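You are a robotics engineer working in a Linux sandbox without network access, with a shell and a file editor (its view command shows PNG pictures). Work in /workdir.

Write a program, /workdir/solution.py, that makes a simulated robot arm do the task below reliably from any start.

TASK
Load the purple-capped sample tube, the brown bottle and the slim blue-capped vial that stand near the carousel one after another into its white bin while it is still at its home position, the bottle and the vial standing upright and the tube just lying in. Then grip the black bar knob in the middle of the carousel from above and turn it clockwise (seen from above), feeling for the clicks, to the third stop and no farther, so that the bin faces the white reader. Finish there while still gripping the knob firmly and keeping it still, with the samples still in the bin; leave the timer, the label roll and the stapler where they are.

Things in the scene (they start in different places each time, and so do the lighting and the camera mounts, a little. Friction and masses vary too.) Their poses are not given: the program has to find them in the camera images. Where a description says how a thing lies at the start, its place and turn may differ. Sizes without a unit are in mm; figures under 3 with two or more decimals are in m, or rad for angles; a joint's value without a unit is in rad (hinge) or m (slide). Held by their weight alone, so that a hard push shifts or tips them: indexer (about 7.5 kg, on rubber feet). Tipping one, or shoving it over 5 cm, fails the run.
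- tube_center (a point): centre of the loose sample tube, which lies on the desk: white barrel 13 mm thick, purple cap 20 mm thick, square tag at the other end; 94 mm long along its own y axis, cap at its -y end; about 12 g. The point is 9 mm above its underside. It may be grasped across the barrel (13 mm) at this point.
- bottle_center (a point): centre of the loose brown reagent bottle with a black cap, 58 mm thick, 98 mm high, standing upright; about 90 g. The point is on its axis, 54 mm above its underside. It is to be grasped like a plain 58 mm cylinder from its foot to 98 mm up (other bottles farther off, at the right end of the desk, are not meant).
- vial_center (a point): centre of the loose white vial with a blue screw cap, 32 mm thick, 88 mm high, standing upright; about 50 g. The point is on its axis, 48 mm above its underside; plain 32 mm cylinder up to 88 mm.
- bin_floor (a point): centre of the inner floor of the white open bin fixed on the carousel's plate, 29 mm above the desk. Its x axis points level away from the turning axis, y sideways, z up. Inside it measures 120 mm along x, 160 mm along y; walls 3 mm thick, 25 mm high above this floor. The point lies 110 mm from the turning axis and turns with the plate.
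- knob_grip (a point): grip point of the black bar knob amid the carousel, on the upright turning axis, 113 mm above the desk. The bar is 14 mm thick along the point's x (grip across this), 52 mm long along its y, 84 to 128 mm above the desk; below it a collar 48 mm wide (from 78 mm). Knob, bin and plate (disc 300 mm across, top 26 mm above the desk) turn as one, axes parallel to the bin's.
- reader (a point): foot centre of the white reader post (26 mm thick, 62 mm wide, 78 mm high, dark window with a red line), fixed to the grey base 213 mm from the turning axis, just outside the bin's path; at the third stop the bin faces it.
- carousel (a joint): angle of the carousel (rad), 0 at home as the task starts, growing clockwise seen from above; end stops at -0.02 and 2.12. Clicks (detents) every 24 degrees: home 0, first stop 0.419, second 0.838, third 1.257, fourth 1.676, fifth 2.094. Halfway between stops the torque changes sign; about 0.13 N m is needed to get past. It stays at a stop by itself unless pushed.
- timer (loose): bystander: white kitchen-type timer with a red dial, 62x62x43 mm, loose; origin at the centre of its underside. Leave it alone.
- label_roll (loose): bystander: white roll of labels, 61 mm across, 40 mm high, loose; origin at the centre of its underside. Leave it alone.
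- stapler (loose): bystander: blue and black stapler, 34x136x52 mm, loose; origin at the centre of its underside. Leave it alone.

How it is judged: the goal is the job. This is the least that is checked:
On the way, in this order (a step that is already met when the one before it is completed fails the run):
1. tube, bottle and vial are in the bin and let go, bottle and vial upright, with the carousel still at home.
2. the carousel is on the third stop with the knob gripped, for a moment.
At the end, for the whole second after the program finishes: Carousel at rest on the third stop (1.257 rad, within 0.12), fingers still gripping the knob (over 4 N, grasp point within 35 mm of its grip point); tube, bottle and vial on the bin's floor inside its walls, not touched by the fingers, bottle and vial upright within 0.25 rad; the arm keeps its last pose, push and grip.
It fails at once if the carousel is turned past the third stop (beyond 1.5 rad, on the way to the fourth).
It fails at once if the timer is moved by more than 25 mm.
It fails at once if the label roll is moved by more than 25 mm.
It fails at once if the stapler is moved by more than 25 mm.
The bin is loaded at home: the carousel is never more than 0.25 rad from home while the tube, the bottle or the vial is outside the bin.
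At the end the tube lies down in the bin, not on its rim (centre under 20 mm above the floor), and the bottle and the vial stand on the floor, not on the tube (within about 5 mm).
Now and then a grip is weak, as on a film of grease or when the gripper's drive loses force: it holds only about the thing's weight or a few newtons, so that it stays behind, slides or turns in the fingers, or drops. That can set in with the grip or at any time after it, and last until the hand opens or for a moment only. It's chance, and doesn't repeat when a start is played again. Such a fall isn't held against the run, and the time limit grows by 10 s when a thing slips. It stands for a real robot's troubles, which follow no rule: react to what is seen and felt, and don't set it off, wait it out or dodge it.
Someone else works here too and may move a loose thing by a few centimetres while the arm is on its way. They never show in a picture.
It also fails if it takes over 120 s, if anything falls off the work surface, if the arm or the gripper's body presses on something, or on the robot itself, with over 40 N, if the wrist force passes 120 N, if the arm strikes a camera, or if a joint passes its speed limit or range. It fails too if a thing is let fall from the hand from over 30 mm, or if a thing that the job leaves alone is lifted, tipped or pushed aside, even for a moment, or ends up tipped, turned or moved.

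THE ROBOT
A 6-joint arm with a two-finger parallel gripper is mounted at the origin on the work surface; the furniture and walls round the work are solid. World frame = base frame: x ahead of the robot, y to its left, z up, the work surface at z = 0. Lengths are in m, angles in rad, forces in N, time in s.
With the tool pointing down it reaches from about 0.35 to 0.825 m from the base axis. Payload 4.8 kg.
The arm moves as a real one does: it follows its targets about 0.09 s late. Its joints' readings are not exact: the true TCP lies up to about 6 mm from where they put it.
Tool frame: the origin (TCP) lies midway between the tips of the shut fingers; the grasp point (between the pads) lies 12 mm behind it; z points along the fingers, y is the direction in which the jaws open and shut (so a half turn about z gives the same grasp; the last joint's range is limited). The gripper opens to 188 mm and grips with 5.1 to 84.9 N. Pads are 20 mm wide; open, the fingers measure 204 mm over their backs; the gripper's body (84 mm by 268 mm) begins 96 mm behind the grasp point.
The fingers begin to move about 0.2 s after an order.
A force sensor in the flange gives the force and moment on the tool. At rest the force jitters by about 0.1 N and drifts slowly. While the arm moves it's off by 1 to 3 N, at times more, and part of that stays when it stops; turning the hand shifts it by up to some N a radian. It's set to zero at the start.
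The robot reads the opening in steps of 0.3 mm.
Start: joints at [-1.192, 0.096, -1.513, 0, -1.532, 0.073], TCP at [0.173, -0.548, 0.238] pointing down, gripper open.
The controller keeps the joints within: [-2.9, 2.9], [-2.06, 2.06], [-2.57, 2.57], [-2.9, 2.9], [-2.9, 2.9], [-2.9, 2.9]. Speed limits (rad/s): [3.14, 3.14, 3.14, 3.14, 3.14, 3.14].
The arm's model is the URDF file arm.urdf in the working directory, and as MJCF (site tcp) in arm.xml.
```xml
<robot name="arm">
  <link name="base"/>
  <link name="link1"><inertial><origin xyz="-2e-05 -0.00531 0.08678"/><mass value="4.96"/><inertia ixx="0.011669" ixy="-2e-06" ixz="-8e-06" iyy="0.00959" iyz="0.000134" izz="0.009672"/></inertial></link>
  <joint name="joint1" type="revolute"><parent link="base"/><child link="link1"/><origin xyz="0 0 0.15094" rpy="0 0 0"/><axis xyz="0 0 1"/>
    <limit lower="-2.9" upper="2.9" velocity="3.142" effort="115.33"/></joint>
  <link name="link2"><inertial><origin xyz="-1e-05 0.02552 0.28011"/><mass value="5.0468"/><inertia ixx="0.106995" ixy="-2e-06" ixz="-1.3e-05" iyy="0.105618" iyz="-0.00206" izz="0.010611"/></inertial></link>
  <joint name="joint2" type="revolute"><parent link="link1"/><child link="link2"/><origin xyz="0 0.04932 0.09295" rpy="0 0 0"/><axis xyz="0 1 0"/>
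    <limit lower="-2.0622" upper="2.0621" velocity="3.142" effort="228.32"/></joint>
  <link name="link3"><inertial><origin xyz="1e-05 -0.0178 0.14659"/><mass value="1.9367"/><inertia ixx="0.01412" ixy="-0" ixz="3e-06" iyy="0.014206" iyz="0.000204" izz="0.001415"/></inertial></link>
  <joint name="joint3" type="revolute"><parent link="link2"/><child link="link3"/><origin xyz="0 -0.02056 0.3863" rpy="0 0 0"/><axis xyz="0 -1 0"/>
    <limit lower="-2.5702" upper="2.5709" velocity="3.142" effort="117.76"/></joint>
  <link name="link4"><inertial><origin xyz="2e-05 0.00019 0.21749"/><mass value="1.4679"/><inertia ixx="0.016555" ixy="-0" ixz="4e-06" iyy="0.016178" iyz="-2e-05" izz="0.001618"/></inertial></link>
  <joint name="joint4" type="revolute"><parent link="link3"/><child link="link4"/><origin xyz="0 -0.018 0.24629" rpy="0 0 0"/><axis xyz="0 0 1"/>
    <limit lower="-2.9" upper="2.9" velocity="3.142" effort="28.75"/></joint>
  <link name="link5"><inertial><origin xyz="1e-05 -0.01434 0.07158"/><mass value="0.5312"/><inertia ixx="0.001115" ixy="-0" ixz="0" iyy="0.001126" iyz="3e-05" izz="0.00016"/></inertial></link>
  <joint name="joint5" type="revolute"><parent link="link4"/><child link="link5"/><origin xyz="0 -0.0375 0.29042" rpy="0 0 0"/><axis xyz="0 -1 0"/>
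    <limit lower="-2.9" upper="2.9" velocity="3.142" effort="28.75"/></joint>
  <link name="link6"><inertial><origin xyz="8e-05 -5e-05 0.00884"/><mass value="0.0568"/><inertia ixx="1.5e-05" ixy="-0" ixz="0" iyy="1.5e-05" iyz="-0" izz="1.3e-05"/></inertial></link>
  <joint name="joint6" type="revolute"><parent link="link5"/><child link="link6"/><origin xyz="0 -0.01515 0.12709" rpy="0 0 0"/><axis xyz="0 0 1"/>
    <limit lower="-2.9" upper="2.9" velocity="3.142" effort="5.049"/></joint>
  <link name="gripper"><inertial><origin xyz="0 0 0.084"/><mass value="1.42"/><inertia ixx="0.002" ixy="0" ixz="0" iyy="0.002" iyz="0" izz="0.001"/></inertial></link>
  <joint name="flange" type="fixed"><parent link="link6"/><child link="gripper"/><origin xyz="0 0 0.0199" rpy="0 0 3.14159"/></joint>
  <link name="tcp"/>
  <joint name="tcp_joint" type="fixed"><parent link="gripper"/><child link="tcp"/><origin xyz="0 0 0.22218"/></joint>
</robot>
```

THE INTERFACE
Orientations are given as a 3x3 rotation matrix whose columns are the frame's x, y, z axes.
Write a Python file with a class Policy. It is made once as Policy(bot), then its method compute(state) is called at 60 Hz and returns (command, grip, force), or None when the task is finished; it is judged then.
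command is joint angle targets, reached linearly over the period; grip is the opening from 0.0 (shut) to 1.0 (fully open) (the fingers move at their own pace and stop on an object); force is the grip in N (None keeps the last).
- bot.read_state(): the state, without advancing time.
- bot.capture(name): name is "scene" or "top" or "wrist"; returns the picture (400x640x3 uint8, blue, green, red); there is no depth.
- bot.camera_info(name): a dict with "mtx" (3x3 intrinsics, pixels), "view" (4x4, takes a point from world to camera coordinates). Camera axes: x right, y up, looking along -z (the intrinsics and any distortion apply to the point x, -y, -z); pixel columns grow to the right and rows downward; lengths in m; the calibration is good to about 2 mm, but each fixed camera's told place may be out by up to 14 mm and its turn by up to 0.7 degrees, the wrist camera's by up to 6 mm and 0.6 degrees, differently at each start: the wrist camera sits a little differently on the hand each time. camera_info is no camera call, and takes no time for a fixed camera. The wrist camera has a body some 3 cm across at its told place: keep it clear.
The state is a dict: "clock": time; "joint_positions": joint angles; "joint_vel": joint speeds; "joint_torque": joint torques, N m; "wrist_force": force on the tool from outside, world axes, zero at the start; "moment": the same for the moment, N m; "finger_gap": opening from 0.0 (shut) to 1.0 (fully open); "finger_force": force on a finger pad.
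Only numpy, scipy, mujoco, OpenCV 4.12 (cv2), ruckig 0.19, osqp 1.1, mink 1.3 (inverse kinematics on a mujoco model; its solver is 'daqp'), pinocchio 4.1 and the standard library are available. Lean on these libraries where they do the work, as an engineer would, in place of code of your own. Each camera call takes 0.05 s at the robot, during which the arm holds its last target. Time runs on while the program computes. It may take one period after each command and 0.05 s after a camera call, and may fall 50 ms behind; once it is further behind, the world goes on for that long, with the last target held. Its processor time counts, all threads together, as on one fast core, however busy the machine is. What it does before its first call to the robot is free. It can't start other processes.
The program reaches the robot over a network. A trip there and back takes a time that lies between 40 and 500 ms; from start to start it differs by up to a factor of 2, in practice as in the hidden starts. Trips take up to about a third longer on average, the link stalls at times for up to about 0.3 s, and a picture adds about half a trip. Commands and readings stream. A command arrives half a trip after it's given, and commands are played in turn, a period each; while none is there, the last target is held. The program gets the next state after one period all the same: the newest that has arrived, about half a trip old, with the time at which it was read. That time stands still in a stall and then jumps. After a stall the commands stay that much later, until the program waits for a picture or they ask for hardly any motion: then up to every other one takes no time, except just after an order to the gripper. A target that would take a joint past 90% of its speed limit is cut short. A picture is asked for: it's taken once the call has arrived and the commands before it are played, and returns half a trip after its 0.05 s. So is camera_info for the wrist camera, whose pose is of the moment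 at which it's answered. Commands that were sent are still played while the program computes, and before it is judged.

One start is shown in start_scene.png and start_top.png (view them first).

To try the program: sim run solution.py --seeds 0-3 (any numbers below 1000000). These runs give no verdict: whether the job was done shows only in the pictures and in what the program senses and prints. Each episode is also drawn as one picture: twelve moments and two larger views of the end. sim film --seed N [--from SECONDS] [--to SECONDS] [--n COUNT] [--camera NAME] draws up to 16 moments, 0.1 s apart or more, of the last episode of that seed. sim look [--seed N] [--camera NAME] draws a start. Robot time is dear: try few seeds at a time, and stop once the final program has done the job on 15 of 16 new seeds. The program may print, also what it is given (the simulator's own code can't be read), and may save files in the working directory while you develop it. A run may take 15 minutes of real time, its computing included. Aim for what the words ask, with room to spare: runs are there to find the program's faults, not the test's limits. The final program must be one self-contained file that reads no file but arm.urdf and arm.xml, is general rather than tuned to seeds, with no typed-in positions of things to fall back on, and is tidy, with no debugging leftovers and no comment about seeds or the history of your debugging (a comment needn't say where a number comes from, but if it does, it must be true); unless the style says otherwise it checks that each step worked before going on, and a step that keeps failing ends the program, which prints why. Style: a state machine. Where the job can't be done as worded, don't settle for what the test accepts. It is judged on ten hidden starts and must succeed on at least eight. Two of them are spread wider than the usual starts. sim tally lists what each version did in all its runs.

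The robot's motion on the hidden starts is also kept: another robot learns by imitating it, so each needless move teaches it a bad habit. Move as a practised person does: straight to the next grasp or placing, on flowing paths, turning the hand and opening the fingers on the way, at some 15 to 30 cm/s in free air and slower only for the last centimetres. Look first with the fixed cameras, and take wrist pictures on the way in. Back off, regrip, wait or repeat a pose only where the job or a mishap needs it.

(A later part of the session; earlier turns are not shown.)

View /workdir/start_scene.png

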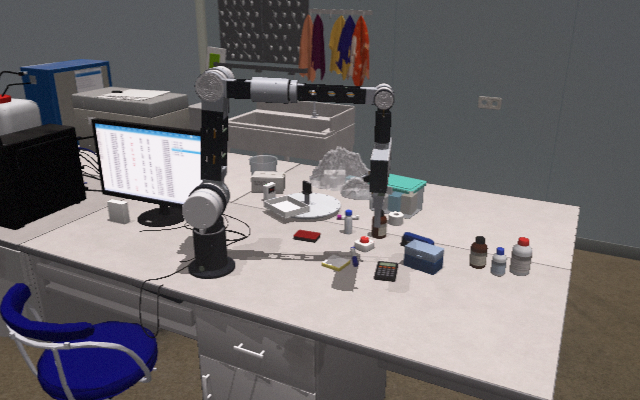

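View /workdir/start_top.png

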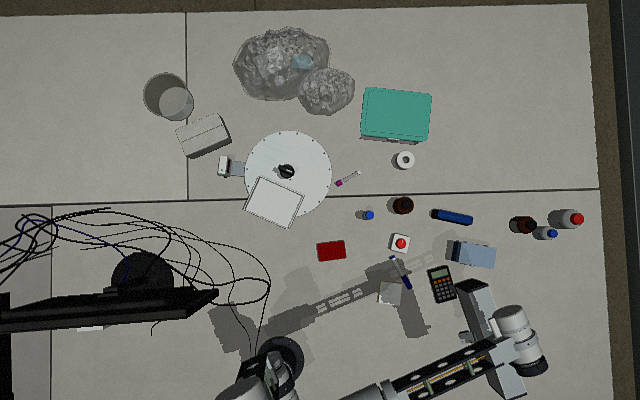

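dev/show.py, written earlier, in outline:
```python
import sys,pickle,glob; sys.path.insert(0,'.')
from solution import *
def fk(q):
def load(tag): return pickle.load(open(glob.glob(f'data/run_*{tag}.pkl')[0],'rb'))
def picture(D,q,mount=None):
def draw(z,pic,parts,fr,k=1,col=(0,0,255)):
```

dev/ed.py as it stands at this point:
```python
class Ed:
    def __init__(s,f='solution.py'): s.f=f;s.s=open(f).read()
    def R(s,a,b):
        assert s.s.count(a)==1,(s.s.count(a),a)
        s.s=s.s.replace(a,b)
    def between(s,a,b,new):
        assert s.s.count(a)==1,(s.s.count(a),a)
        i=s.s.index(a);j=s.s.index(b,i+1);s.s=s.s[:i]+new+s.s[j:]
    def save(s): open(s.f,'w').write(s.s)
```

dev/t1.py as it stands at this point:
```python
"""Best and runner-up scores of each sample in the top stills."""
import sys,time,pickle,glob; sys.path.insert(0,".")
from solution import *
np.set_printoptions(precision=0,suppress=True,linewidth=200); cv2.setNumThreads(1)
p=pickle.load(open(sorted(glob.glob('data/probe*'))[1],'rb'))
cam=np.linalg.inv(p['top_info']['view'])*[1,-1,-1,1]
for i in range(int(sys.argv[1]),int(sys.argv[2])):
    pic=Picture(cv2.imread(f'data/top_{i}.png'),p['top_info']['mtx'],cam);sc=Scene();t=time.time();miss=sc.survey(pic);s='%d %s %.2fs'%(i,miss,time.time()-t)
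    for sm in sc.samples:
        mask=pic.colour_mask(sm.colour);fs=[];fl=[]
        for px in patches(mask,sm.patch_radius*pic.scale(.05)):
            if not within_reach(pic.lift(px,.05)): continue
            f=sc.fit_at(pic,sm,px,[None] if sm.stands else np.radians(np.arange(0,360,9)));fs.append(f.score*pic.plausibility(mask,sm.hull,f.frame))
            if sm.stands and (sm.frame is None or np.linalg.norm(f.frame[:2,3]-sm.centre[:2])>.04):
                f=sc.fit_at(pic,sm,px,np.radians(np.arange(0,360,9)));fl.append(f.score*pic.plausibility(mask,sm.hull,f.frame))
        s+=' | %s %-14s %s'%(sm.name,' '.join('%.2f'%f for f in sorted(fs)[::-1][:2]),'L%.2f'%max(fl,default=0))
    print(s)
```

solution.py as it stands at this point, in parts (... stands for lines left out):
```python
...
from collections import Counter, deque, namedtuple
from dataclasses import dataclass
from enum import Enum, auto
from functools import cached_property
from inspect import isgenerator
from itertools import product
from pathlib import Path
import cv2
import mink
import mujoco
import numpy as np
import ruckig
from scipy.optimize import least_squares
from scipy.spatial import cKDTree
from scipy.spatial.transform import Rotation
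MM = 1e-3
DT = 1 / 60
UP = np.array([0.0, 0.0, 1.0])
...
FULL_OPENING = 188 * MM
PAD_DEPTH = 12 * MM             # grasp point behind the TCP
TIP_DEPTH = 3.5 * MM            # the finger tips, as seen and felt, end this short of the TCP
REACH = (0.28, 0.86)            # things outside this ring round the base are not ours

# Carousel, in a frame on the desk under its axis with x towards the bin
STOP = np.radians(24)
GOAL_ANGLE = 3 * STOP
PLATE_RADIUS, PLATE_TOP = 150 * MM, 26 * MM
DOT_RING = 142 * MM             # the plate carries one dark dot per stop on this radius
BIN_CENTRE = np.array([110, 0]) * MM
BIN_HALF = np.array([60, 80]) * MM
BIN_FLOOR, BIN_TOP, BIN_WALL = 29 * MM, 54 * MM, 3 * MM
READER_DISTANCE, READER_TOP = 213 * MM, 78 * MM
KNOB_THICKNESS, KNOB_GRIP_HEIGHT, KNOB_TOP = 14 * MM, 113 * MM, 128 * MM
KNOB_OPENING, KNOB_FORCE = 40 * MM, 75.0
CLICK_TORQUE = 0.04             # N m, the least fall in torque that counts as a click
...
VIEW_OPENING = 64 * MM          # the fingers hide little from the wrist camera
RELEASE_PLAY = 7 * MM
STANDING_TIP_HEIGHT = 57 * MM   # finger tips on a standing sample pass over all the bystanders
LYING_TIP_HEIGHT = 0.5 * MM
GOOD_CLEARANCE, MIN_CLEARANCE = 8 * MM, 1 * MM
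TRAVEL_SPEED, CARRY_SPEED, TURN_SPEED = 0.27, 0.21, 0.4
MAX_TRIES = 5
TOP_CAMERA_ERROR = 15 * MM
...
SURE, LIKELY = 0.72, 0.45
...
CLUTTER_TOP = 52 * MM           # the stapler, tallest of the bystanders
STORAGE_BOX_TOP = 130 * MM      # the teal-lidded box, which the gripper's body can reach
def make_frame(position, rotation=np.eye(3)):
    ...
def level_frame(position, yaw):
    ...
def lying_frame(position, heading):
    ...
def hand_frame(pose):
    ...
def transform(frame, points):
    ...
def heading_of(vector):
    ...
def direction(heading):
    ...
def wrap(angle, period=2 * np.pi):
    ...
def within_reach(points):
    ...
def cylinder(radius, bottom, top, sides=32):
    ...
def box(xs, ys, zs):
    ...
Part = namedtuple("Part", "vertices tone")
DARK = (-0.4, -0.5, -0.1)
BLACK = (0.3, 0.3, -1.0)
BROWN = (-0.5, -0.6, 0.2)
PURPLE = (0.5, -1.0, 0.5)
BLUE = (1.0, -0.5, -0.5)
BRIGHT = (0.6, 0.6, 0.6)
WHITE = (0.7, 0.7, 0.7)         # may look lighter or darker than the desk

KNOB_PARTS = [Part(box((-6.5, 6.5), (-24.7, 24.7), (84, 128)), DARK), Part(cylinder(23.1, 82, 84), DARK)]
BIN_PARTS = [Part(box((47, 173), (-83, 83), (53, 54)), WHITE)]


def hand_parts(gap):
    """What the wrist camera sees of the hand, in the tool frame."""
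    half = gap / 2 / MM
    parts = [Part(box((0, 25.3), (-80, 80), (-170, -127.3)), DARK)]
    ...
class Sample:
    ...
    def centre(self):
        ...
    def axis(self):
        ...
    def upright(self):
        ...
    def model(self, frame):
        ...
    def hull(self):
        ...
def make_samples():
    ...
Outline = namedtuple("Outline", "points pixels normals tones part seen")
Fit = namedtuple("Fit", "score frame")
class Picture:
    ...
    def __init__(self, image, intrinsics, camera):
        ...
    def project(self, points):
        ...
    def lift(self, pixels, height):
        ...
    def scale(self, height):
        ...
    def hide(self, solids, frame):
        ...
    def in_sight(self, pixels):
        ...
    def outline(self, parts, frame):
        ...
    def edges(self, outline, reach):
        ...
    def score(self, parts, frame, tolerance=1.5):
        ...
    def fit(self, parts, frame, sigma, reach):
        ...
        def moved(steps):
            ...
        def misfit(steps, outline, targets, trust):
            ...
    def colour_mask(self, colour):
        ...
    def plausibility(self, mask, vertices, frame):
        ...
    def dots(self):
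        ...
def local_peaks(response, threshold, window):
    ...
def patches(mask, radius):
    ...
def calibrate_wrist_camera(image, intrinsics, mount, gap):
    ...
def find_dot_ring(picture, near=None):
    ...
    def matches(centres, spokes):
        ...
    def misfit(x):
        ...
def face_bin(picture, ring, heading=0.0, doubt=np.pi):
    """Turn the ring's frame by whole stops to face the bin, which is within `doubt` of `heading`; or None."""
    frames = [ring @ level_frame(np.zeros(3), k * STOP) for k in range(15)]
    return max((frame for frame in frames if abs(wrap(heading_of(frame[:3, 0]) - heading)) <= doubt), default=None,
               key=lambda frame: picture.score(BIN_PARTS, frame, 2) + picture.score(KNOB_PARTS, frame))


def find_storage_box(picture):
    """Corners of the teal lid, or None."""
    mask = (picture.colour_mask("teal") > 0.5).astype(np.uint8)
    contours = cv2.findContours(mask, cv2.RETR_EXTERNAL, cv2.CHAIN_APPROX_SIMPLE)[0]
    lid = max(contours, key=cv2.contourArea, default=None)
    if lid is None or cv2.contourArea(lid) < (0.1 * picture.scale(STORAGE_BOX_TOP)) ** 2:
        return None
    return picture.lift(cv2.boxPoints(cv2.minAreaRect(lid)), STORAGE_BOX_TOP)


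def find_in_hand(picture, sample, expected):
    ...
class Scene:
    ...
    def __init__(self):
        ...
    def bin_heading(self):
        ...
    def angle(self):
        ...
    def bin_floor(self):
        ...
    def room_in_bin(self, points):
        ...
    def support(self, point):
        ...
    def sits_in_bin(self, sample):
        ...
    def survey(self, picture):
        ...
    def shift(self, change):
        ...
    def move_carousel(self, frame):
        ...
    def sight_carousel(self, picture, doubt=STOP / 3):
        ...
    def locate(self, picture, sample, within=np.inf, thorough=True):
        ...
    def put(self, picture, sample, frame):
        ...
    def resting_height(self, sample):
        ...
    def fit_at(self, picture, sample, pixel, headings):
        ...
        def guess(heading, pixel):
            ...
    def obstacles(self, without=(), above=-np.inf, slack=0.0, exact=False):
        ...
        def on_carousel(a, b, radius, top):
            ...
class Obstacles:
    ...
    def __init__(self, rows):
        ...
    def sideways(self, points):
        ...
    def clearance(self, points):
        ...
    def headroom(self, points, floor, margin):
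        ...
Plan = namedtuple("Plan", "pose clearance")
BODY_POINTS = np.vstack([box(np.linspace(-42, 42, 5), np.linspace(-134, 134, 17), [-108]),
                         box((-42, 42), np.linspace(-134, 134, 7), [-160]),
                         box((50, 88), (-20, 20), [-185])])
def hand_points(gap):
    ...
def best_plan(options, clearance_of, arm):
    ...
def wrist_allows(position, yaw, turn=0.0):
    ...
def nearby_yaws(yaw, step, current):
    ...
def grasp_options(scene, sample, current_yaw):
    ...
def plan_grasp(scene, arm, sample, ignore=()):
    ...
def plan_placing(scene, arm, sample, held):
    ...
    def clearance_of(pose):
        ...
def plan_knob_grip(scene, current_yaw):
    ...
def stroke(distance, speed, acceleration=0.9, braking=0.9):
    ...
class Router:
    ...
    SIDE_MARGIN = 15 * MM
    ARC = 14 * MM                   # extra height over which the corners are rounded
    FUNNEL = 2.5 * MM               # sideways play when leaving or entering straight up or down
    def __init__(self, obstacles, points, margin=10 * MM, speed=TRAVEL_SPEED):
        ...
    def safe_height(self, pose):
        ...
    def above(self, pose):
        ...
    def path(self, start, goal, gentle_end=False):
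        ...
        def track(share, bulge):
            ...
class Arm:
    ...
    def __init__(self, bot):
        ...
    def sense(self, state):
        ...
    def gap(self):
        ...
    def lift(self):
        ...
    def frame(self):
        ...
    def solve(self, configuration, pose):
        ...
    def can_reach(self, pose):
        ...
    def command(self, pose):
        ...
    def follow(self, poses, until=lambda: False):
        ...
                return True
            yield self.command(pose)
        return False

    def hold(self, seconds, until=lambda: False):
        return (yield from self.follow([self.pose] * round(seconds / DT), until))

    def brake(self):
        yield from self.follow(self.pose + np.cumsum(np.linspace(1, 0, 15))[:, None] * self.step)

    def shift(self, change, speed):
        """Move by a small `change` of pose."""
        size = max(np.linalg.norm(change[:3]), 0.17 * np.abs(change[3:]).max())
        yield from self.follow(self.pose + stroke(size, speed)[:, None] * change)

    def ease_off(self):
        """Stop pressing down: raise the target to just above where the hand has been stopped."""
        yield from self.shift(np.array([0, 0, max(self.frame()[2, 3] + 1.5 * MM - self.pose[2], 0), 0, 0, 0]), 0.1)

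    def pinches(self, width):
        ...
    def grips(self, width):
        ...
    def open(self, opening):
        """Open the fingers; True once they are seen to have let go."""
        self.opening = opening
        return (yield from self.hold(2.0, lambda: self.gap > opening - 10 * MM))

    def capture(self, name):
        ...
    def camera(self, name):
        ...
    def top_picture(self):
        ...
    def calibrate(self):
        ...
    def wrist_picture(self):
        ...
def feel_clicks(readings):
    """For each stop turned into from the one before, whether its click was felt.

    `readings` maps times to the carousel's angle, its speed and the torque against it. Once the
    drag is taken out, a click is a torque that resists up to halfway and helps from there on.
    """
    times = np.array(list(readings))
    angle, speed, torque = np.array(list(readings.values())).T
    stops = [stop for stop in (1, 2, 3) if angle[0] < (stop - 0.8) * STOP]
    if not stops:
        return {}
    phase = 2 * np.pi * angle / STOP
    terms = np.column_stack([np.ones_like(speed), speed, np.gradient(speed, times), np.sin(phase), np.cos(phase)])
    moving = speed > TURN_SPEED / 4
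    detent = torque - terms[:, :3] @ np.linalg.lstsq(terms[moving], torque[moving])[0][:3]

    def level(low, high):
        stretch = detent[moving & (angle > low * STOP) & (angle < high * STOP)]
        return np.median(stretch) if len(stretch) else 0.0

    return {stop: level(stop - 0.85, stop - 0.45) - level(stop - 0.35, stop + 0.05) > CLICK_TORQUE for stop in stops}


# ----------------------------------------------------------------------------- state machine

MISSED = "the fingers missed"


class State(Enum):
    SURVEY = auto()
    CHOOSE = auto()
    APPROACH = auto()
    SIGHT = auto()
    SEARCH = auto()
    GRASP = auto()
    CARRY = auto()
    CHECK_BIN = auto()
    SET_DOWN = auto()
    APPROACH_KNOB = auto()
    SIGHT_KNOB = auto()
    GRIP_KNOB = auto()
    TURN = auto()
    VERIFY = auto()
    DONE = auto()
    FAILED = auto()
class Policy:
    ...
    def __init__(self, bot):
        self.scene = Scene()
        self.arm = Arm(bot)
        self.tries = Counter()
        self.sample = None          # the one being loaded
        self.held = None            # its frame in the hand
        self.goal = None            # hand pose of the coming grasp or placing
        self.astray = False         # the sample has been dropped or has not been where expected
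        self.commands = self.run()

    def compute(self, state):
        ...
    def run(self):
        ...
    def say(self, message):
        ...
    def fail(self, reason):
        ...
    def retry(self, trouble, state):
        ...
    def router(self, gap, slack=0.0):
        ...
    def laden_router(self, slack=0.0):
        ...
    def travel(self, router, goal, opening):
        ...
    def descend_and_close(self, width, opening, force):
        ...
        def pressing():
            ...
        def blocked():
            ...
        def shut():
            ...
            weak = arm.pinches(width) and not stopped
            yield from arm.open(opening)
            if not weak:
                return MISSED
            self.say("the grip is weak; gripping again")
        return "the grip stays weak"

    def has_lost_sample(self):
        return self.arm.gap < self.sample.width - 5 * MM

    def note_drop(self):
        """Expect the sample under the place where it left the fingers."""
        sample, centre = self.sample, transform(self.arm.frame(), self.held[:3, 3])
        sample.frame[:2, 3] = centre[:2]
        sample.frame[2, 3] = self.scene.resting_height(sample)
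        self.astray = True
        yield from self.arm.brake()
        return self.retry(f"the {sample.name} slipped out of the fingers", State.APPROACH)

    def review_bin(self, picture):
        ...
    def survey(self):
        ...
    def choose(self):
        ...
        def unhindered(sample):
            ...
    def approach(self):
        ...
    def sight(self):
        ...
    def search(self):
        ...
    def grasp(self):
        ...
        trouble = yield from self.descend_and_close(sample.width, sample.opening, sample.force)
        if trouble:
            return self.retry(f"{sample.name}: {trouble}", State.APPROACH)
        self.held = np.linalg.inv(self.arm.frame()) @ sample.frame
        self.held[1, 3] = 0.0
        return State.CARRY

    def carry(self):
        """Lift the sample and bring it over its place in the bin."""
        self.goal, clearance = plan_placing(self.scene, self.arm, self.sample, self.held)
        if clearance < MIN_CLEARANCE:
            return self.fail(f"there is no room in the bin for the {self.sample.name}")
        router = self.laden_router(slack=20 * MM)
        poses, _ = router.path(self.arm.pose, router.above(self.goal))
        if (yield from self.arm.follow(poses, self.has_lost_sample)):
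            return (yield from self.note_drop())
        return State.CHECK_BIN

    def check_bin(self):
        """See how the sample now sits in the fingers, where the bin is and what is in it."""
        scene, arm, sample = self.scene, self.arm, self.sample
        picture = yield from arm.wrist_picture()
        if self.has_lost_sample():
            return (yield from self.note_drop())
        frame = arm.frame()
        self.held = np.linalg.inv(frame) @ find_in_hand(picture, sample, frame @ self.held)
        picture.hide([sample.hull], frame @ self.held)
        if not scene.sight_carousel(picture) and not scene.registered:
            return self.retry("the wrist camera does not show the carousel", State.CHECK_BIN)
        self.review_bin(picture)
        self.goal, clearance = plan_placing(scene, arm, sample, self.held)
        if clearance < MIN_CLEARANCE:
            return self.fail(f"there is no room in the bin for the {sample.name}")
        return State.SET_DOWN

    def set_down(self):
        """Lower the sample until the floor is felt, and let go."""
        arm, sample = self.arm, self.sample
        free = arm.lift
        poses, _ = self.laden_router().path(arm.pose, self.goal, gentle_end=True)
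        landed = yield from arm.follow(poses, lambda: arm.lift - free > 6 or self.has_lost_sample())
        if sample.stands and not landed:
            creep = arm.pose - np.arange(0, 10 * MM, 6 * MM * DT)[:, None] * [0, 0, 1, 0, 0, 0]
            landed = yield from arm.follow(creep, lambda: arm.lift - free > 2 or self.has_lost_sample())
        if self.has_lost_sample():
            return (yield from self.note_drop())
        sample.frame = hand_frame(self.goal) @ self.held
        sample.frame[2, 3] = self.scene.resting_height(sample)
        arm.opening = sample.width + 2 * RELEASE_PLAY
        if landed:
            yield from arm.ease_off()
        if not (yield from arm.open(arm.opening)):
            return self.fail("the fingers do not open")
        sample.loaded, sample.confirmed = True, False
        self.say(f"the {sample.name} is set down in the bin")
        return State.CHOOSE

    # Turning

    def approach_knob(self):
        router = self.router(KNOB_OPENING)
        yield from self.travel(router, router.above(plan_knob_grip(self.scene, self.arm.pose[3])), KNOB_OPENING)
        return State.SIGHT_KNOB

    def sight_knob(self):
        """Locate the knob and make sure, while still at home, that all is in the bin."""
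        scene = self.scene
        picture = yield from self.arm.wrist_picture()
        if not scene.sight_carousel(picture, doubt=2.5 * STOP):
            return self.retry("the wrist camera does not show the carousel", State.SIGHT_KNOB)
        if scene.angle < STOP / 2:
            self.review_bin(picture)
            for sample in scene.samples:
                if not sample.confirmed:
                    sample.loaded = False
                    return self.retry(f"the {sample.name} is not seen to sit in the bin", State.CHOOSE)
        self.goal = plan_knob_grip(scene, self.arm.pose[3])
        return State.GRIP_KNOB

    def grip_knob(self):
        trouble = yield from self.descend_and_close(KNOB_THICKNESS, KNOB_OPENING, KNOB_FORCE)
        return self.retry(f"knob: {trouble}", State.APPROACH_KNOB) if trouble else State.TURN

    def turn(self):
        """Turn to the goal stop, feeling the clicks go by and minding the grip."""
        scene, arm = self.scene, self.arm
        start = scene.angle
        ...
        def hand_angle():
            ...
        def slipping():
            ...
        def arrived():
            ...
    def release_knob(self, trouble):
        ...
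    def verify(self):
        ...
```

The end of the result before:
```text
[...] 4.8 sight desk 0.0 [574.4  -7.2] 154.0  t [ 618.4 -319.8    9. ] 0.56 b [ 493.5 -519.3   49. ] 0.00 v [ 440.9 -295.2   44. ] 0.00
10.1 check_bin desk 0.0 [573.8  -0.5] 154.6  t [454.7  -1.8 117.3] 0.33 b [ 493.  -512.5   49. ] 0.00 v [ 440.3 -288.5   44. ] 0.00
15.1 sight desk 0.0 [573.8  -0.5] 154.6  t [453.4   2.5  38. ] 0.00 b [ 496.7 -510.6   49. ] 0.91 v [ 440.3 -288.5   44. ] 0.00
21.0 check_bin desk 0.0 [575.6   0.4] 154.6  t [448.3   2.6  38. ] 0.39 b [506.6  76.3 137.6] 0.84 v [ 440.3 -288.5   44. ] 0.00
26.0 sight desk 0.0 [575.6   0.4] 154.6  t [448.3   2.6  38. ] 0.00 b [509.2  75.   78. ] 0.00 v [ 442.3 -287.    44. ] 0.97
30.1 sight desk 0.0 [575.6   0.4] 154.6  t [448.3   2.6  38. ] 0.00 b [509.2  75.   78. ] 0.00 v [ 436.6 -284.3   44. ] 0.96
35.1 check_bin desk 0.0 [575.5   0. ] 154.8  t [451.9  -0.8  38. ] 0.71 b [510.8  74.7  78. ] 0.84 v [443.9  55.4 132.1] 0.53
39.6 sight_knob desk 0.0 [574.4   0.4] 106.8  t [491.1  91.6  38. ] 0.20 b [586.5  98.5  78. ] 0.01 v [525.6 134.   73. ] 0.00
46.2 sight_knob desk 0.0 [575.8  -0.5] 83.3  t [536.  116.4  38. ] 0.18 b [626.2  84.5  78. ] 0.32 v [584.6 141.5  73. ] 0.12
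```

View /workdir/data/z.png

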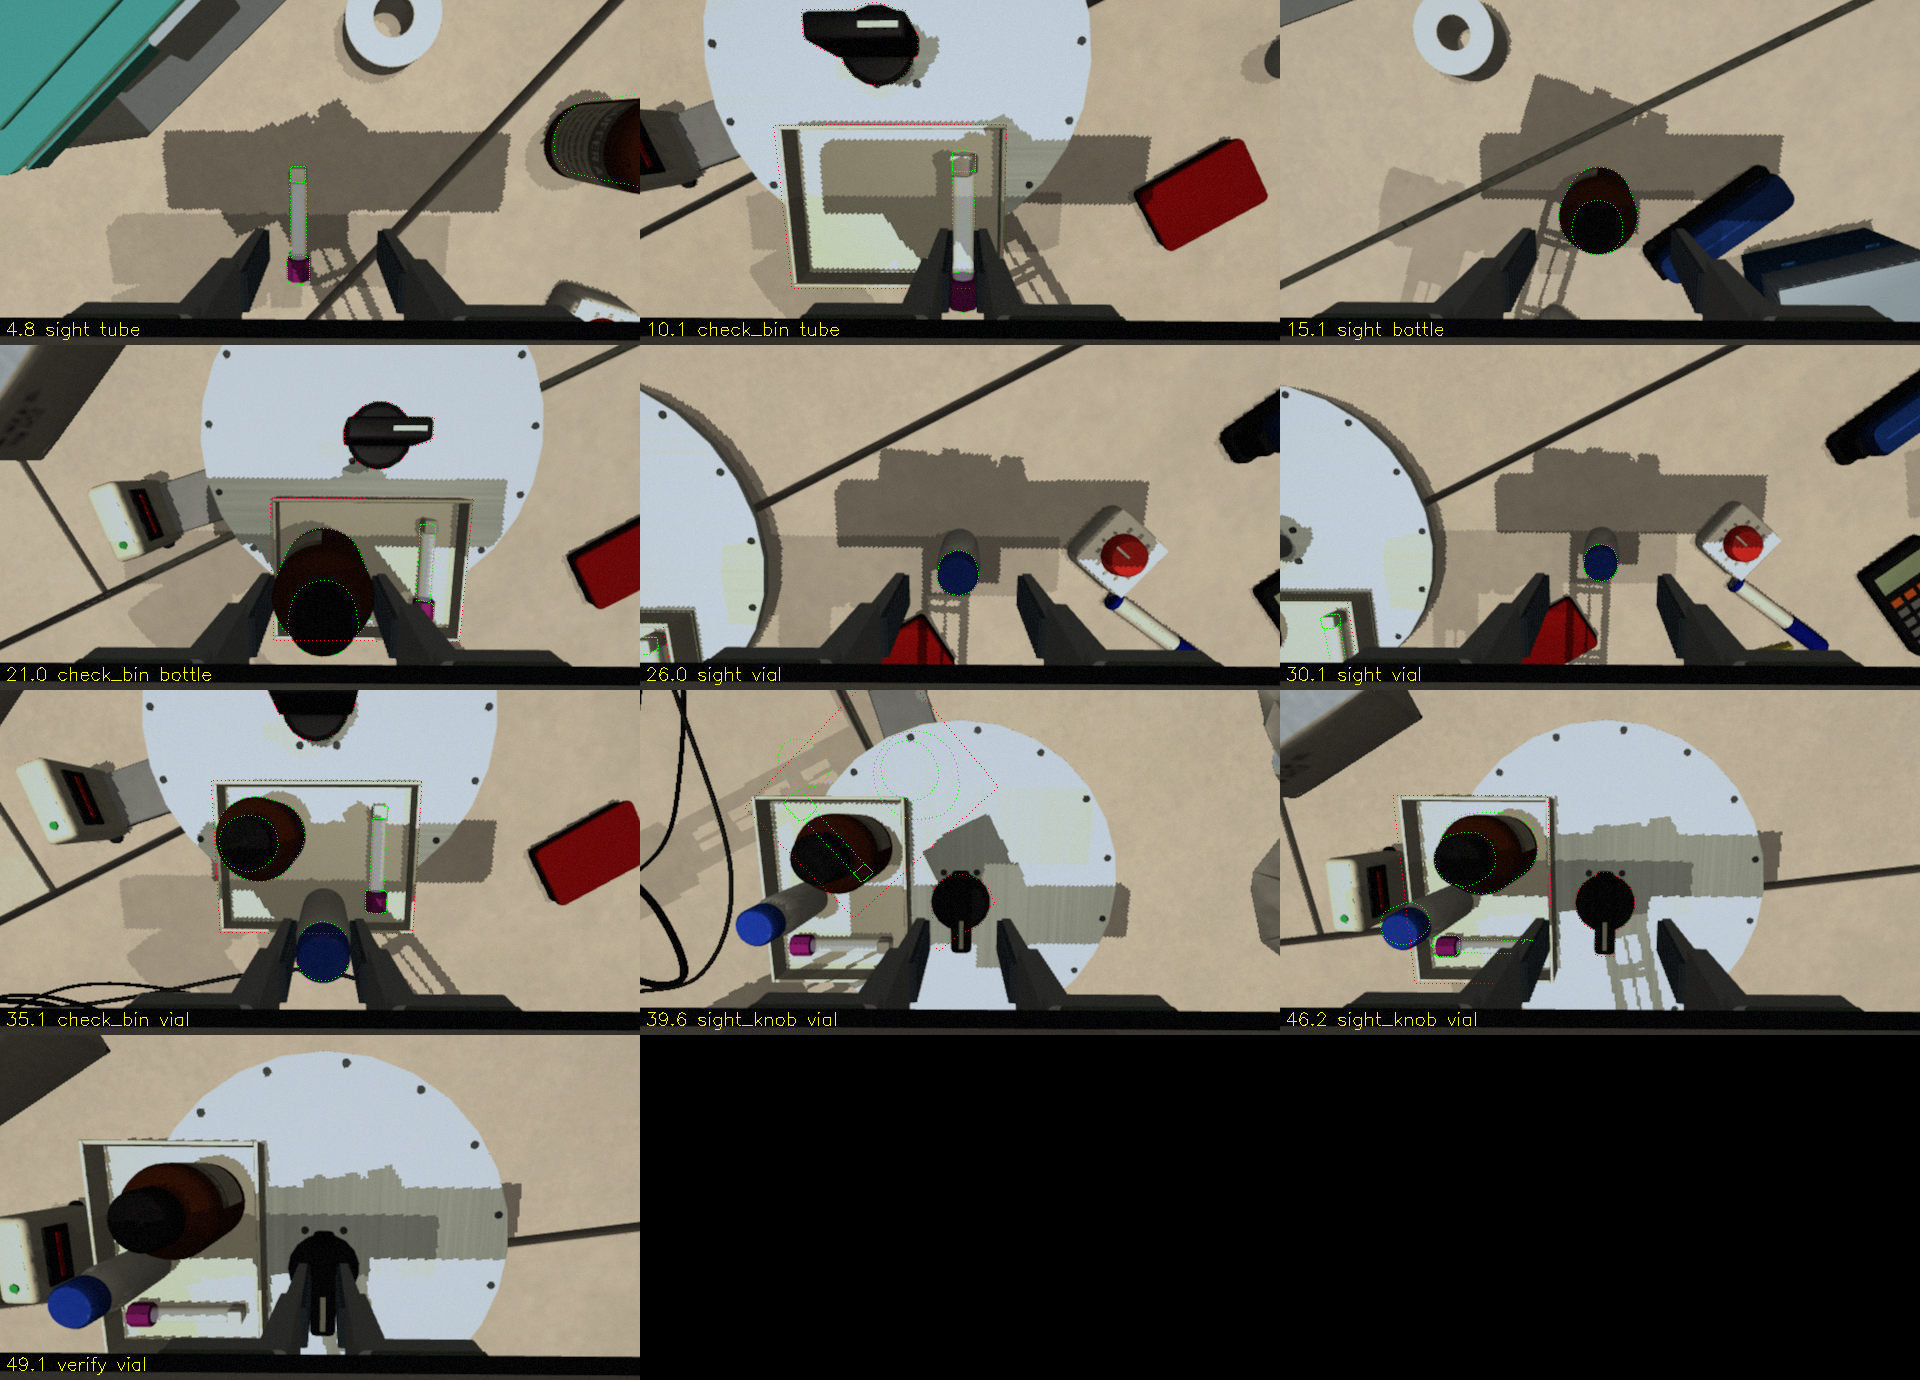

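```bash
cd /workdir && cat > dev/fb.py <<'E'
from show import *
import os
np.set_printoptions(precision=2)
for f in sorted(glob.glob('data/run_*.pkl'))[2:]:
    D=pickle.load(open(f,'rb'));last=None
    for q in D['pics'][2:]:
        if q['phase'] in('sight_knob','verify') and last is not None:
            pic=picture(D,q);ring=find_dot_ring(pic,last[:3,3])
            if ring is None: print('none');continue
            yaw=heading_of(fk(q['st']['joint_positions'])[:3,0]);h=yaw+np.pi/2
            fr=[ring@level_frame(np.zeros(3),k*STOP) for k in range(15)];k0=np.argmin([abs(wrap(heading_of(a[:3,0])-h)) for a in fr]);fr=[fr[(k0+k)%15] for k in range(-2,3)]
            tol=max(2,4*MM*pic.scale(BIN_TOP))
            a=np.array([pic.score(BIN_PARTS,x,tol) for x in fr]);b=np.array([pic.score(KNOB_PARTS,x,tol) for x in fr])
            c=np.array([pic.fit(BIN_PARTS,x,[2*MM,2*MM,3*MM,0,0,0],tol).score for x in fr]);e=np.array([pic.fit(KNOB_PARTS,x,[2*MM,2*MM,2*MM,0,0,0],tol).score for x in fr])
            print(f[-8:-4],q['phase'][:6],'z%.1f'%(ring[2,3]*1e3),a,b,'fit',c,e)
        if q.get('after'): last=q['after']['car']
E
python dev/fb.py
```

```text
5374 sight_ z-5.0 [0.19 0.24 0.79 0.35 0.39] [0.63 0.62 0.79 0.63 0.5 ] fit [0.12 0.12 0.84 0.24 0.16] [0.46 0.52 0.8  0.52 0.44]
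5374 verify z-3.0 [0.18 0.25 0.8  0.44 0.44] [0.49 0.72 0.8  0.68 0.63] fit [0.09 0.12 0.79 0.37 0.21] [0.6  0.57 0.93 0.54 0.53]
6720 sight_ z-6.3 [0.21 0.26 0.82 0.34 0.43] [0.66 0.66 0.9  0.66 0.52] fit [0.12 0.14 0.82 0.22 0.22] [0.43 0.51 0.87 0.53 0.38]
6720 verify z-4.2 [0.17 0.26 0.79 0.48 0.46] [0.6  0.74 0.87 0.76 0.64] fit [0.09 0.12 0.83 0.29 0.21] [0.58 0.56 0.85 0.55 0.51]
7385 sight_ z-5.6 [0.18 0.23 0.81 0.29 0.38] [0.62 0.6  0.79 0.59 0.58] fit [0.1  0.13 0.76 0.24 0.21] [0.38 0.49 0.85 0.55 0.45]
7385 verify z-3.3 [0.19 0.22 0.75 0.49 0.42] [0.55 0.72 0.77 0.69 0.63] fit [0.12 0.12 0.72 0.27 0.18] [0.59 0.54 0.87 0.53 0.52]
5572 sight_ z-5.6 [0.21 0.33 0.78 0.33 0.42] [0.64 0.62 0.79 0.62 0.5 ] fit [0.14 0.17 0.86 0.21 0.21] [0.44 0.5  0.83 0.54 0.43]
5572 sight_ z-4.5 [0.24 0.31 0.75 0.47 0.66] [0.64 0.66 0.77 0.62 0.56] fit [0.13 0.15 0.88 0.28 0.27] [0.41 0.49 0.79 0.44 0.37]
5572 verify z-2.9 [0.16 0.29 0.75 0.54 0.47] [0.53 0.69 0.85 0.76 0.67] fit [0.09 0.14 0.79 0.36 0.19] [0.58 0.53 0.87 0.48 0.56]
6272 sight_ z-5.5 [0.31 0.29 0.81 0.36 0.39] [0.65 0.65 0.87 0.67 0.55] fit [0.16 0.14 0.87 0.23 0.22] [0.41 0.52 0.88 0.54 0.42]
6272 sight_ z-4.0 [0.25 0.29 0.76 0.45 0.45] [0.66 0.63 0.89 0.62 0.66] fit [0.13 0.17 0.86 0.26 0.21] [0.42 0.45 0.83 0.47 0.43]
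6272 verify z-3.0 [0.2  0.26 0.71 0.51 0.55] [0.6  0.68 0.82 0.66 0.68] fit [0.1  0.14 0.8  0.33 0.25] [0.61 0.56 0.91 0.51 0.57]
7107 sight_ z-6.0 [0.22 0.29 0.76 0.38 0.33] [0.6  0.66 0.85 0.63 0.51] fit [0.13 0.16 0.89 0.24 0.23] [0.4  0.53 0.82 0.53 0.41]
7107 verify z-3.5 [0.18 0.25 0.7  0.53 0.5 ] [0.58 0.72 0.86 0.72 0.68] fit [0.1  0.1  0.84 0.32 0.28] [0.6  0.55 0.89 0.47 0.54]
3659 sight_ z-5.5 [0.33 0.26 0.8  0.36 0.37] [0.69 0.64 0.85 0.66 0.58] fit [0.2  0.14 0.85 0.24 0.18] [0.46 0.56 0.79 0.53 0.43]
3659 sight_ z-2.7 [0.18 0.27 0.65 0.4  0.38] [0.48 0.6  0.84 0.68 0.62] fit [0.11 0.15 0.81 0.25 0.25] [0.41 0.52 0.88 0.55 0.43]
3659 verify z-3.3 [0.2  0.27 0.73 0.46 0.48] [0.6  0.69 0.84 0.7  0.66] fit [0.1  0.11 0.75 0.29 0.23] [0.6  0.54 0.9  0.53 0.58]
3985 sight_ z-6.0 [0.17 0.22 0.73 0.3  0.37] [0.64 0.67 0.91 0.66 0.53] fit [0.08 0.13 0.86 0.21 0.18] [0.42 0.54 0.89 0.53 0.41]
3985 verify z-4.2 [0.2  0.25 0.72 0.41 0.39] [0.57 0.73 0.87 0.76 0.71] fit [0.11 0.11 0.87 0.31 0.19] [0.61 0.55 0.9  0.52 0.55]
```

```bash
cd /workdir && python - <<'E'
import sys; sys.path.insert(0,'dev')
from ed import Ed
e=Ed()
e.between("    frames = [ring @ level_frame(np.zeros(3), k * STOP) for k in range(15)]","def find_storage_box",'''    frames = [ring @ level_frame(np.zeros(3), k * STOP) for k in range(15)]
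    frames = [frame for frame in frames if abs(wrap(heading_of(frame[:3, 0]) - heading)) <= doubt]
    if len(frames) < 2:
        return frames[0] if frames else None
    reach = 4 * MM * picture.scale(BIN_TOP)
    return max(frames, key=lambda frame: sum(picture.fit(parts, frame, [2 * MM, 2 * MM, 3 * MM, 0, 0, 0], reach).score
                                             for parts in (BIN_PARTS, KNOB_PARTS)))


''')
e.R("""        if not scene.sight_carousel(picture, doubt=2.5 * STOP):""","""        if not scene.sight_carousel(picture, doubt=2.5 * STOP if self.turning else STOP / 2):""")
e.R("""        self.commands = self.run()
""","""        self.turning = False        # the knob has been taken hold of
        self.commands = self.run()
""")
e.R("""    def grip_knob(self):
""","""    def grip_knob(self):
        self.turning = True
""")
e.save()
E
cat > dev/rr.py <<'E'
from show import *
import solution
TRUE={'5965':-2.7,'6720':-.2,'7385':-.8,'5374':-3.5,'5572':-.3,'6272':-2,'2229':-3}
for R in(142,141,140):
  solution.DOT_RING=R*MM;out={}
  for tag,dk in TRUE.items():
    D=load(tag);last=None
    for q in D['pics'][2:]:
        if q['phase'] in('sight_knob','verify','check_bin') and last is not None:
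            pic=picture(D,q);ring=find_dot_ring(pic,last[:3,3])
            if ring is None: continue
            ring=face_bin(pic,ring);k=pic.fit(KNOB_PARTS,ring,[4*MM]*3+[0]*3,5);b=pic.fit(BIN_PARTS,ring,[4*MM]*3+[0]*3,5)
            out.setdefault(q['phase'],[]).append([ring[2,3]*1e3-dk,k.frame[2,3]*1e3-dk,b.frame[2,3]*1e3-dk,np.linalg.norm((k.frame-ring)[:2,3])*1e3,np.linalg.norm((b.frame-ring)[:2,3])*1e3])
        if q.get('after'): last=q['after']['car']
  print(R,{k:(np.median(v,0),np.std(v,0)) for k,v in out.items()})
E
python dev/rr.py; python dev/t1.py 0 4
```

```text
142 {'check_bin': (array([-1.5,  0.3, -8.7,  1.2,  1.1]), array([1.6, 1.6, 3.1, 0.6, 0.9])), 'sight_knob': (array([-3.2, -1.5, -6.2,  2. ,  2. ]), array([1.4, 1.1, 2. , 0.2, 0.5])), 'verify': (array([-2.5, -1.3, -6.1,  2. ,  2.1]), array([1.5, 1.3, 2.1, 0.1, 0.4]))}
141 {'check_bin': (array([ 0.7,  1.3, -8.8,  1.5,  1.4]), array([1.6, 1.6, 3.1, 0.4, 0.9])), 'sight_knob': (array([-1.2, -1.4, -6.2,  1.7,  2.5]), array([1.3, 1.1, 2. , 0.2, 0.5])), 'verify': (array([-0.6, -0.9, -6.1,  1.5,  2.5]), array([1.5, 1.3, 2. , 0.1, 0.5]))}
140 {'check_bin': (array([ 2.9,  1.2, -8.8,  1.6,  1.3]), array([1.6, 1.8, 3.1, 0.3, 0.9])), 'sight_knob': (array([ 1. , -1.3, -6.2,  1.5,  2.9]), array([1.2, 1.1, 2. , 0.2, 0.6])), 'verify': (array([ 1.3, -0.9, -6.2,  1.1,  3. ]), array([1.5, 1.3, 2. , 0.2, 0.6]))}
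0 [] 1.15s | tube 0.69           L0.00 | bottle 0.97 0.51      L0.60 | vial 0.95 0.57      L0.58
1 [] 1.15s | tube 0.79           L0.00 | bottle 0.91 0.47      L0.58 | vial 0.91 0.51      L0.56
2 [] 1.09s | tube 0.73           L0.00 | bottle 0.97 0.52      L0.59 | vial 0.95 0.57      L0.62
3 [] 1.13s | tube 0.72           L0.00 | bottle 0.97 0.52      L0.58 | vial 0.91 0.55      L0.63
```

```bash
cd /workdir && sed -i 's/^DOT_RING = 142/DOT_RING = 141/; s/box((47, 173), (-83, 83), (53, 54))/box((49, 171), (-81, 81), (53, 54))/' solution.py && python dev/show.py 3659 27.4 28.8 5 && cat > dev/lat.py <<'E'
from show import *
np.set_printoptions(precision=1)
for f in sorted(glob.glob('data/run_*.pkl'))[-6:]:
    D=pickle.load(open(f,'rb'));s=f[-8:-4]
    for i,t,n,sm in D['ev']:
        if n in('carry','approach','approach_knob') and i>5:
            L=D['log'][i:i+70];P=np.array([fk(l[0]['joint_positions'])[:3,3] for l in L]);p0=P[5];k=P[:,2]<p0[2]+.035
            d=(P[k]-p0)[:,:2];j=np.argmax(np.hypot(*d.T));r=p0[:2]/np.hypot(*p0[:2]);s+=' %s:%.1f/%.1f'%(n[0],d[j]@r*1e3,np.cross(r,d[j])*1e3)
    print(s)
D=load('3985');i=[e[0] for e in D['ev'] if e[2]=='carry'][0]
q0=D['log'][i][1][0]
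for l in D['log'][i:i+60:2]: print('%.2f'%l[0]['clock'],(l[1][0]-q0)*1e3,(l[0]['joint_positions']-q0)*1e3,l[0]['joint_torque'])
E
python dev/lat.py 2>/dev/null
```

```text
27.43 grasp [ 442.3 -287.    53.5] [ 442.5 -287.2   53.7] F [ 3.9 -0.3  0.5] M [ 0.4 -0.1 -6.7] g 0.0 53.8 0.0
27.55 grasp [ 442.3 -287.    53.5] [ 442.5 -287.1   53.7] F [ 3.8 -0.5  0.5] M [ 1.9 -0.7 -5.5] g 0.0 42.4 0.0
27.62 carry [ 442.3 -287.    53.5] [ 442.5 -287.1   53.6] F [ 3.9 -0.4  0.4] M [-1.2 -1.8 -6.2] g 0.0 31.7 16.0
27.71 carry [ 442.3 -287.    54.9] [ 442.5 -287.1   53.6] F [ 3.4 -0.6  0.4] M [-0.3 -0.5 -5.5] g 0.0 31.7 16.0
27.78 carry [ 442.3 -287.    60.7] [ 442.5 -287.1   53.6] F [ 3.9 -0.6  0.7] M [-0.5 -0.8 -5.6] g 0.0 31.7 16.0
27.87 carry [ 442.3 -287.    71.7] [ 442.4 -287.1   53.6] F [ 4.1 -0.4  0.9] M [ 1.5 -1.7 -5.9] g 0.0 32.0 3.5
27.95 carry [ 442.3 -287.    85.4] [ 442.4 -287.1   53.6] F [ 3.5 -0.6  0.4] M [ 2.3 -1.2 -4.3] g 0.0 32.0 3.3
28.04 carry [ 442.3 -287.    99.4] [ 442.4 -287.1   53.6] F [ 4.1 -0.5  0.8] M [ 1.1 -2.2 -4.3] g 0.0 32.0 3.3
28.12 carry [ 442.3 -286.7  113.4] [ 441.5 -286.6   53.6] F [ 4.5 -1.2  0. ] M [ -5.1 -10.2  -5.5] g 0.0 32.0 3.3
28.18 carry [ 442.3 -284.   126.7] [ 438.6 -285.    55.1] F [ 3.3 -0.8 -3.3] M [ 1.6  0.6 -3.9] g 0.0 32.0 3.3
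28.28 carry [ 442.4 -275.8  136.6] [ 437.  -284.2   69.2] F [ 3.  -0.8 -2.1] M [-3.2  1.4 -5.1] g 0.0 31.7 3.3
28.37 carry [ 442.5 -262.   140.9] [ 440.2 -285.9   84.6] F [ 3.7 -0.5 -0.9] M [-1.4 -1.5 -4.6] g 0.0 29.1 0.0
28.37 carry [ 442.5 -245.   141.6] [ 440.2 -285.9   84.6] F [ 3.7 -0.5 -0.9] M [-1.4 -1.5 -4.6] g 0.0 29.1 0.0
28.45 carry [ 442.6 -230.   141.7] [ 442.3 -287.    99.1] F [ 4.2 -0.2 -0.2] M [-1.4 -4.5 -5.4] g 0.0 5.1 0.0
28.62 carry [ 442.7 -221.3  141.8] [ 442.2 -282.9  125.9] F [ 4.5 -2.2  0.2] M [-9.7  0.6 -5.4] g 0.0 0.3 0.0
28.69 carry [ 442.7 -218.8  141.8] [ 442.6 -275.   135.1] F [ 2.7 -1.9 -0.9] M [-7.3  3.2 -5.2] g 0.0 0.3 0.0
28.77 approach [ 442.7 -219.3  142.3] [ 445.3 -262.2  142.7] F [ 4.  -2.1  1.9] M [ -9.9 -10.7  -4.9] g 64.0 0.3 0.0
2229 a:-6.1/-0.3 a:-4.8/-0.7 a:-4.7/-0.6 a:-4.7/-0.5
5572 c:-6.2/-0.4 a:-3.6/-6.4 c:-7.4/-0.5 a:-2.8/-0.3 c:-4.8/-0.3 a:-4.0/-0.4 a:-48.0/89.3 a:34.5/-98.1
6272 c:-5.0/2.6 a:-2.1/-7.4 c:-6.7/-0.3 a:-3.9/-0.2 c:-6.3/-0.5 a:-1.6/-0.2 a:-67.0/76.5 a:-56.5/-100.1 a:-98.8/106.3 a:55.1/-75.9
7107 c:-5.4/-0.1 a:-2.9/-4.9 c:-5.1/-0.4 a:-2.9/-0.2 c:-6.2/-0.6 a:-2.0/-0.1
3659 c:-5.1/1.3 a:-4.8/-6.0 c:-6.2/-0.3 a:-1.3/-0.1 c:-6.8/-0.5 a:-23.7/35.9 c:-6.7/-0.5 a:-2.1/-0.3 a:2.1/-1.1
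3985 c:-5.3/-0.3 a:-1.3/-4.4 c:-6.6/-0.4 a:-3.2/-0.2 c:-6.8/-0.4 a:-8.6/18.1 c:-5.1/-0.2 a:-21.6/31.8 c:-6.4/-0.4 a:-2.2/-0.1
5.69 [0. 0. 0. 0. 0. 0.] [ 0.1 -0.1  0.2 -0.4 -0.   0. ] [ 4.2 -7.8 11.9  0.1  0.7 -0.2]
5.76 [-0.  -0.2  0.1  0.  -0.2 -0. ] [ 0.1 -0.1  0.2 -0.3 -0.   0. ] [ 4.2 -7.7 11.9  0.   0.8 -0.1]
5.78 [-0.  -0.7  0.3  0.  -1.1 -0. ] [ 0.1 -0.1  0.2 -0.3 -0.   0. ] [ 4.2 -7.7 11.7  0.   0.8 -0.1]
5.80 [-0. -2.  1.  0. -3. -0.] [ 0.1 -0.1  0.2 -0.3 -0.   0. ] [ 4.3 -7.7 11.8  0.1  0.9 -0.2]
5.83 [-0.  -4.3  2.   0.  -6.4 -0. ] [ 0.1 -0.1  0.2 -0.3 -0.   0. ] [ 4.2 -7.7 11.7  0.1  0.8 -0.3]
5.87 [  0.   -7.8   3.8  -0.  -11.6   0. ] [ 0.1 -0.1  0.2 -0.2 -0.   0. ] [ 4.2 -7.7 11.6 -0.   0.8 -0.2]
5.89 [  0.  -12.7   6.2  -0.  -18.9   0. ] [ 0.1 -0.1  0.2 -0.2 -0.   0. ] [ 4.2 -7.7 11.6  0.   0.8 -0.2]
5.92 [  0.  -18.5   9.3  -0.  -27.8   0. ] [ 0.1 -0.1  0.2 -0.2 -0.   0. ] [ 4.2 -7.7 11.6  0.1  0.8 -0.1]
5.96 [  0.  -25.1  13.   -0.  -38.1   0. ] [ 0.1 -0.1  0.2 -0.2 -0.1  0. ] [ 4.3 -7.6 11.5  0.1  0.9 -0.1]
5.97 [  0.  -32.1  17.1  -0.  -49.2   0. ] [ 0.1 -0.1  0.2 -0.2 -0.   0. ] [ 4.3 -7.6 11.5  0.1  0.8 -0.1]
6.00 [  0.  -39.2  21.5  -0.  -60.7   0. ] [ 0.1 -0.1  0.2 -0.2 -0.   0. ] [ 4.3 -7.8 11.5  0.   0.7 -0.2]
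6.03 [  0.  -46.2  26.2  -0.  -72.4   0. ] [ 0.1 -0.1  0.2 -0.2 -0.   0. ] [ 4.3 -8.7 11.6  0.1  0.8 -0.2]
6.11 [  0.  -53.   30.9  -0.  -83.9   0. ] [ 0.1 -0.1  0.2 -0.1 -0.   0. ] [  4.3 -20.2  14.    0.1  -0.7  -0.2]
6.14 [  0.  -59.6  35.9  -0.  -95.5   0. ] [ 0.1 -0.1  0.2 -0.1 -0.2  0. ] [  4.3 -30.7  16.6   0.1  -0.9  -0.2]
6.17 [   0.  -66.   41.   -0. -107.    0.] [ 0.1 -0.8 -0.1  0.2  0.1  0. ] [  4.2 -33.6  20.5  -0.1  -0.9  -0.2]
6.21 [   0.   -72.3   46.2   -0.  -118.5    0. ] [ 0.1 -3.3  0.   0.3 -3.1  0. ] [  4.1 -34.7  25.1  -0.1  -1.3  -0.1]
6.24 [   0.   -78.3   51.7   -0.  -130.     0. ] [  0.1  -7.9   1.    0.3 -12.1   0. ] [  4.1 -32.5  25.9  -0.1  -0.8  -0.1]
6.28 [   0.   -84.2   57.2   -0.  -141.4    0. ] [  0.1 -13.5   3.6   0.4 -24.3   0. ] [  4.2 -33.   25.6  -0.1  -0.8  -0.2]
6.32 [   0.   -89.9   62.9   -0.  -152.8    0. ] [  0.1 -22.1   8.6   0.3 -42.    0. ] [  4.1 -30.5  24.7  -0.1  -0.8  -0.2]
6.35 [   0.2  -95.4   68.8   -0.  -164.2    0.3] [  0.1 -29.6  13.1   0.3 -54.6   0. ] [  4.1 -28.5  24.4  -0.2  -0.7  -0.1]
6.38 [   1.1 -100.6   74.7   -0.  -175.3    1.2] [  0.1 -36.7  18.    0.3 -65.1   0. ] [  4.1 -29.   23.4  -0.1  -0.8  -0.1]
6.40 [   3.  -105.5   80.5   -0.  -185.9    3.3] [  0.1 -40.4  20.4   0.2 -70.1   0. ] [  4.2 -28.3  23.7  -0.1  -0.9  -0.2]
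6.43 [   6.3 -109.7   85.8   -0.  -195.5    6.9] [  0.1 -47.4  25.3   0.2 -80.1   0. ] [  4.1 -28.3  23.6  -0.2  -0.9  -0.1]
6.47 [  11.5 -113.3   90.5   -0.  -203.7   12.6] [  0.1 -54.2  30.3   0.3 -90.1   0. ] [  4.1 -28.   23.8  -0.2  -0.9  -0.2]
6.50 [  18.7 -115.9   94.3   -0.  -210.2   20.6] [   0.1  -60.7   35.4    0.3 -100.2    0. ] [  4.1 -28.   24.   -0.1  -0.9  -0.2]
6.53 [  28.  -117.6   97.1   -0.  -214.7   30.8] [   0.1  -67.1   40.6    0.3 -110.7    0. ] [  4.1 -27.9  24.1  -0.1  -0.8  -0.2]
6.55 [  39.1 -118.4   99.1   -0.  -217.5   43. ] [   0.1  -70.2   43.2    0.3 -116.1    0. ] [  4.1 -27.8  24.3  -0.1  -0.8  -0.2]
6.58 [  51.7 -118.5  100.5   -0.  -219.    56.8] [   0.1  -74.8   47.3    0.3 -124.3    0. ] [  4.1 -27.7  24.2  -0.1  -0.8  -0.2]
6.61 [  65.2 -117.8  101.7   -0.  -219.5   71.7] [   0.1  -80.7   52.8    0.3 -135.7    0. ] [  4.4 -27.4  24.3  -0.1  -0.9  -0.1]
6.67 [  79.4 -116.7  102.9   -0.  -219.6   87.2] [   0.3  -92.    64.2    0.3 -158.4    0. ] [  4.6 -27.1  24.5  -0.2  -0.8  -0. ]
```

```bash
cd /workdir && python - <<'E'
import sys; sys.path.insert(0,'dev')
from ed import Ed
e=Ed()
e.R("""    def brake(self):
        yield from self.follow(self.pose + np.cumsum(np.linspace(1, 0, 15))[:, None] * self.step)
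""","""    def brake(self):
        yield from self.follow(self.pose + np.cumsum(np.linspace(1, 0, 12))[:, None] * self.step)

    def lag(self):
        \"\"\"Distance by which the readings trail the target.\"\"\"
        return np.linalg.norm(self.frame()[:3, 3] - self.pose[:3])
""")
e.R("    CHECK_BIN = auto()\n","    PUT_BACK = auto()\n    CHECK_BIN = auto()\n")
e.between("    def carry(self):","    def check_bin",'''    def carry(self):
        """Lift the sample and bring it over its place in the bin, minding the grip."""
        arm, sample = self.arm, self.sample
        placing, clearance = plan_placing(self.scene, arm, sample, self.held)
        if clearance < MIN_CLEARANCE:
            return self.fail(f"there is no room in the bin for the {sample.name}")

        def weak_at_lift():
            return not arm.grips(sample.width) and np.linalg.norm(arm.pose[:2] - self.goal[:2]) < 25 * MM

        router = self.laden_router(slack=20 * MM)
        poses, _ = router.path(arm.pose, router.above(placing))
        if (yield from arm.follow(poses, lambda: self.has_lost_sample() or weak_at_lift())):
            return (yield from self.note_drop()) if self.has_lost_sample() else State.PUT_BACK
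        self.goal = placing
        if self.scene.registered and not arm.grips(sample.width):
            self.say("the grip has gone weak; setting down at once")
            return State.SET_DOWN
        return State.CHECK_BIN

    def put_back(self):
        """The grip has gone weak at the lift: return the sample to where it was, for a fresh grip."""
        arm = self.arm
        yield from arm.brake()
        yield from arm.hold(1.0, lambda: self.has_lost_sample() or arm.lag() < 3 * MM)
        if not (yield from self.lower_and_release(self.sample.opening)):
            return (yield from self.note_drop())
        return self.retry(f"the grip on the {self.sample.name} went weak", State.SIGHT)

''')
e.between("    def set_down(self):","    # Turning",'''    def set_down(self):
        sample = self.sample
        if not (yield from self.lower_and_release(sample.width + 2 * RELEASE_PLAY)):
            return (yield from self.note_drop())
        if self.arm.gap < sample.width + RELEASE_PLAY / 2:
            return self.fail("the fingers do not open")
        sample.frame = hand_frame(self.goal) @ self.held
        sample.frame[2, 3] = self.scene.resting_height(sample)
        sample.loaded, sample.confirmed = True, False
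        self.say(f"the {sample.name} is set down in the bin")
        return State.CHOOSE

''')
e.R("""    def has_lost_sample(self):""",'''    def lower_and_release(self, opening):
        """Lower the sample to the goal, or until it is felt to land, and let go. False if lost before."""
        arm, lost = self.arm, self.has_lost_sample
        free = arm.lift
        poses, _ = self.laden_router().path(arm.pose, self.goal, gentle_end=True)
        landed = yield from arm.follow(poses, lambda: arm.lift - free > 6 or lost())
        if self.sample.stands and not landed and arm.grips(self.sample.width):
            creep = arm.pose - np.arange(0, 10 * MM, 6 * MM * DT)[:, None] * [0, 0, 1, 0, 0, 0]
            landed = yield from arm.follow(creep, lambda: arm.lift - free > 2 or lost())
        if lost():
            return False
        arm.opening = opening
        if landed:
            yield from arm.ease_off()
        yield from arm.open(opening)
        return True

    def has_lost_sample(self):''')
e.R("""        \"\"\"Open the fingers; True once they are seen to have let go.\"\"\"
        self.opening = opening
        return (yield from self.hold(2.0, lambda: self.gap > opening - 10 * MM))""","""        \"\"\"Open the fingers and see them let go.\"\"\"
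        self.opening = opening
        yield from self.hold(2.0, lambda: self.gap > opening - 10 * MM)""")
e.save()
E
grep -n "def note_drop" -A12 solution.py
```

```text
1201:    def note_drop(self):
1202-        """Expect the sample under the place where it left the fingers."""
1203-        sample, centre = self.sample, transform(self.arm.frame(), self.held[:3, 3])
1204-        sample.frame[:2, 3] = centre[:2]
1205-        sample.frame[2, 3] = self.scene.resting_height(sample)
1206-        self.astray = True
1207-        yield from self.arm.brake()
1208-        return self.retry(f"the {sample.name} slipped out of the fingers", State.APPROACH)
1209-
1210-    def review_bin(self, picture):
1211-        """See whether what was put in the bin is there. One that is hidden is given the benefit."""
1212-        for sample in self.scene.samples:
1213-            if sample.loaded and self.scene.locate(picture, sample, within=0.15):
```

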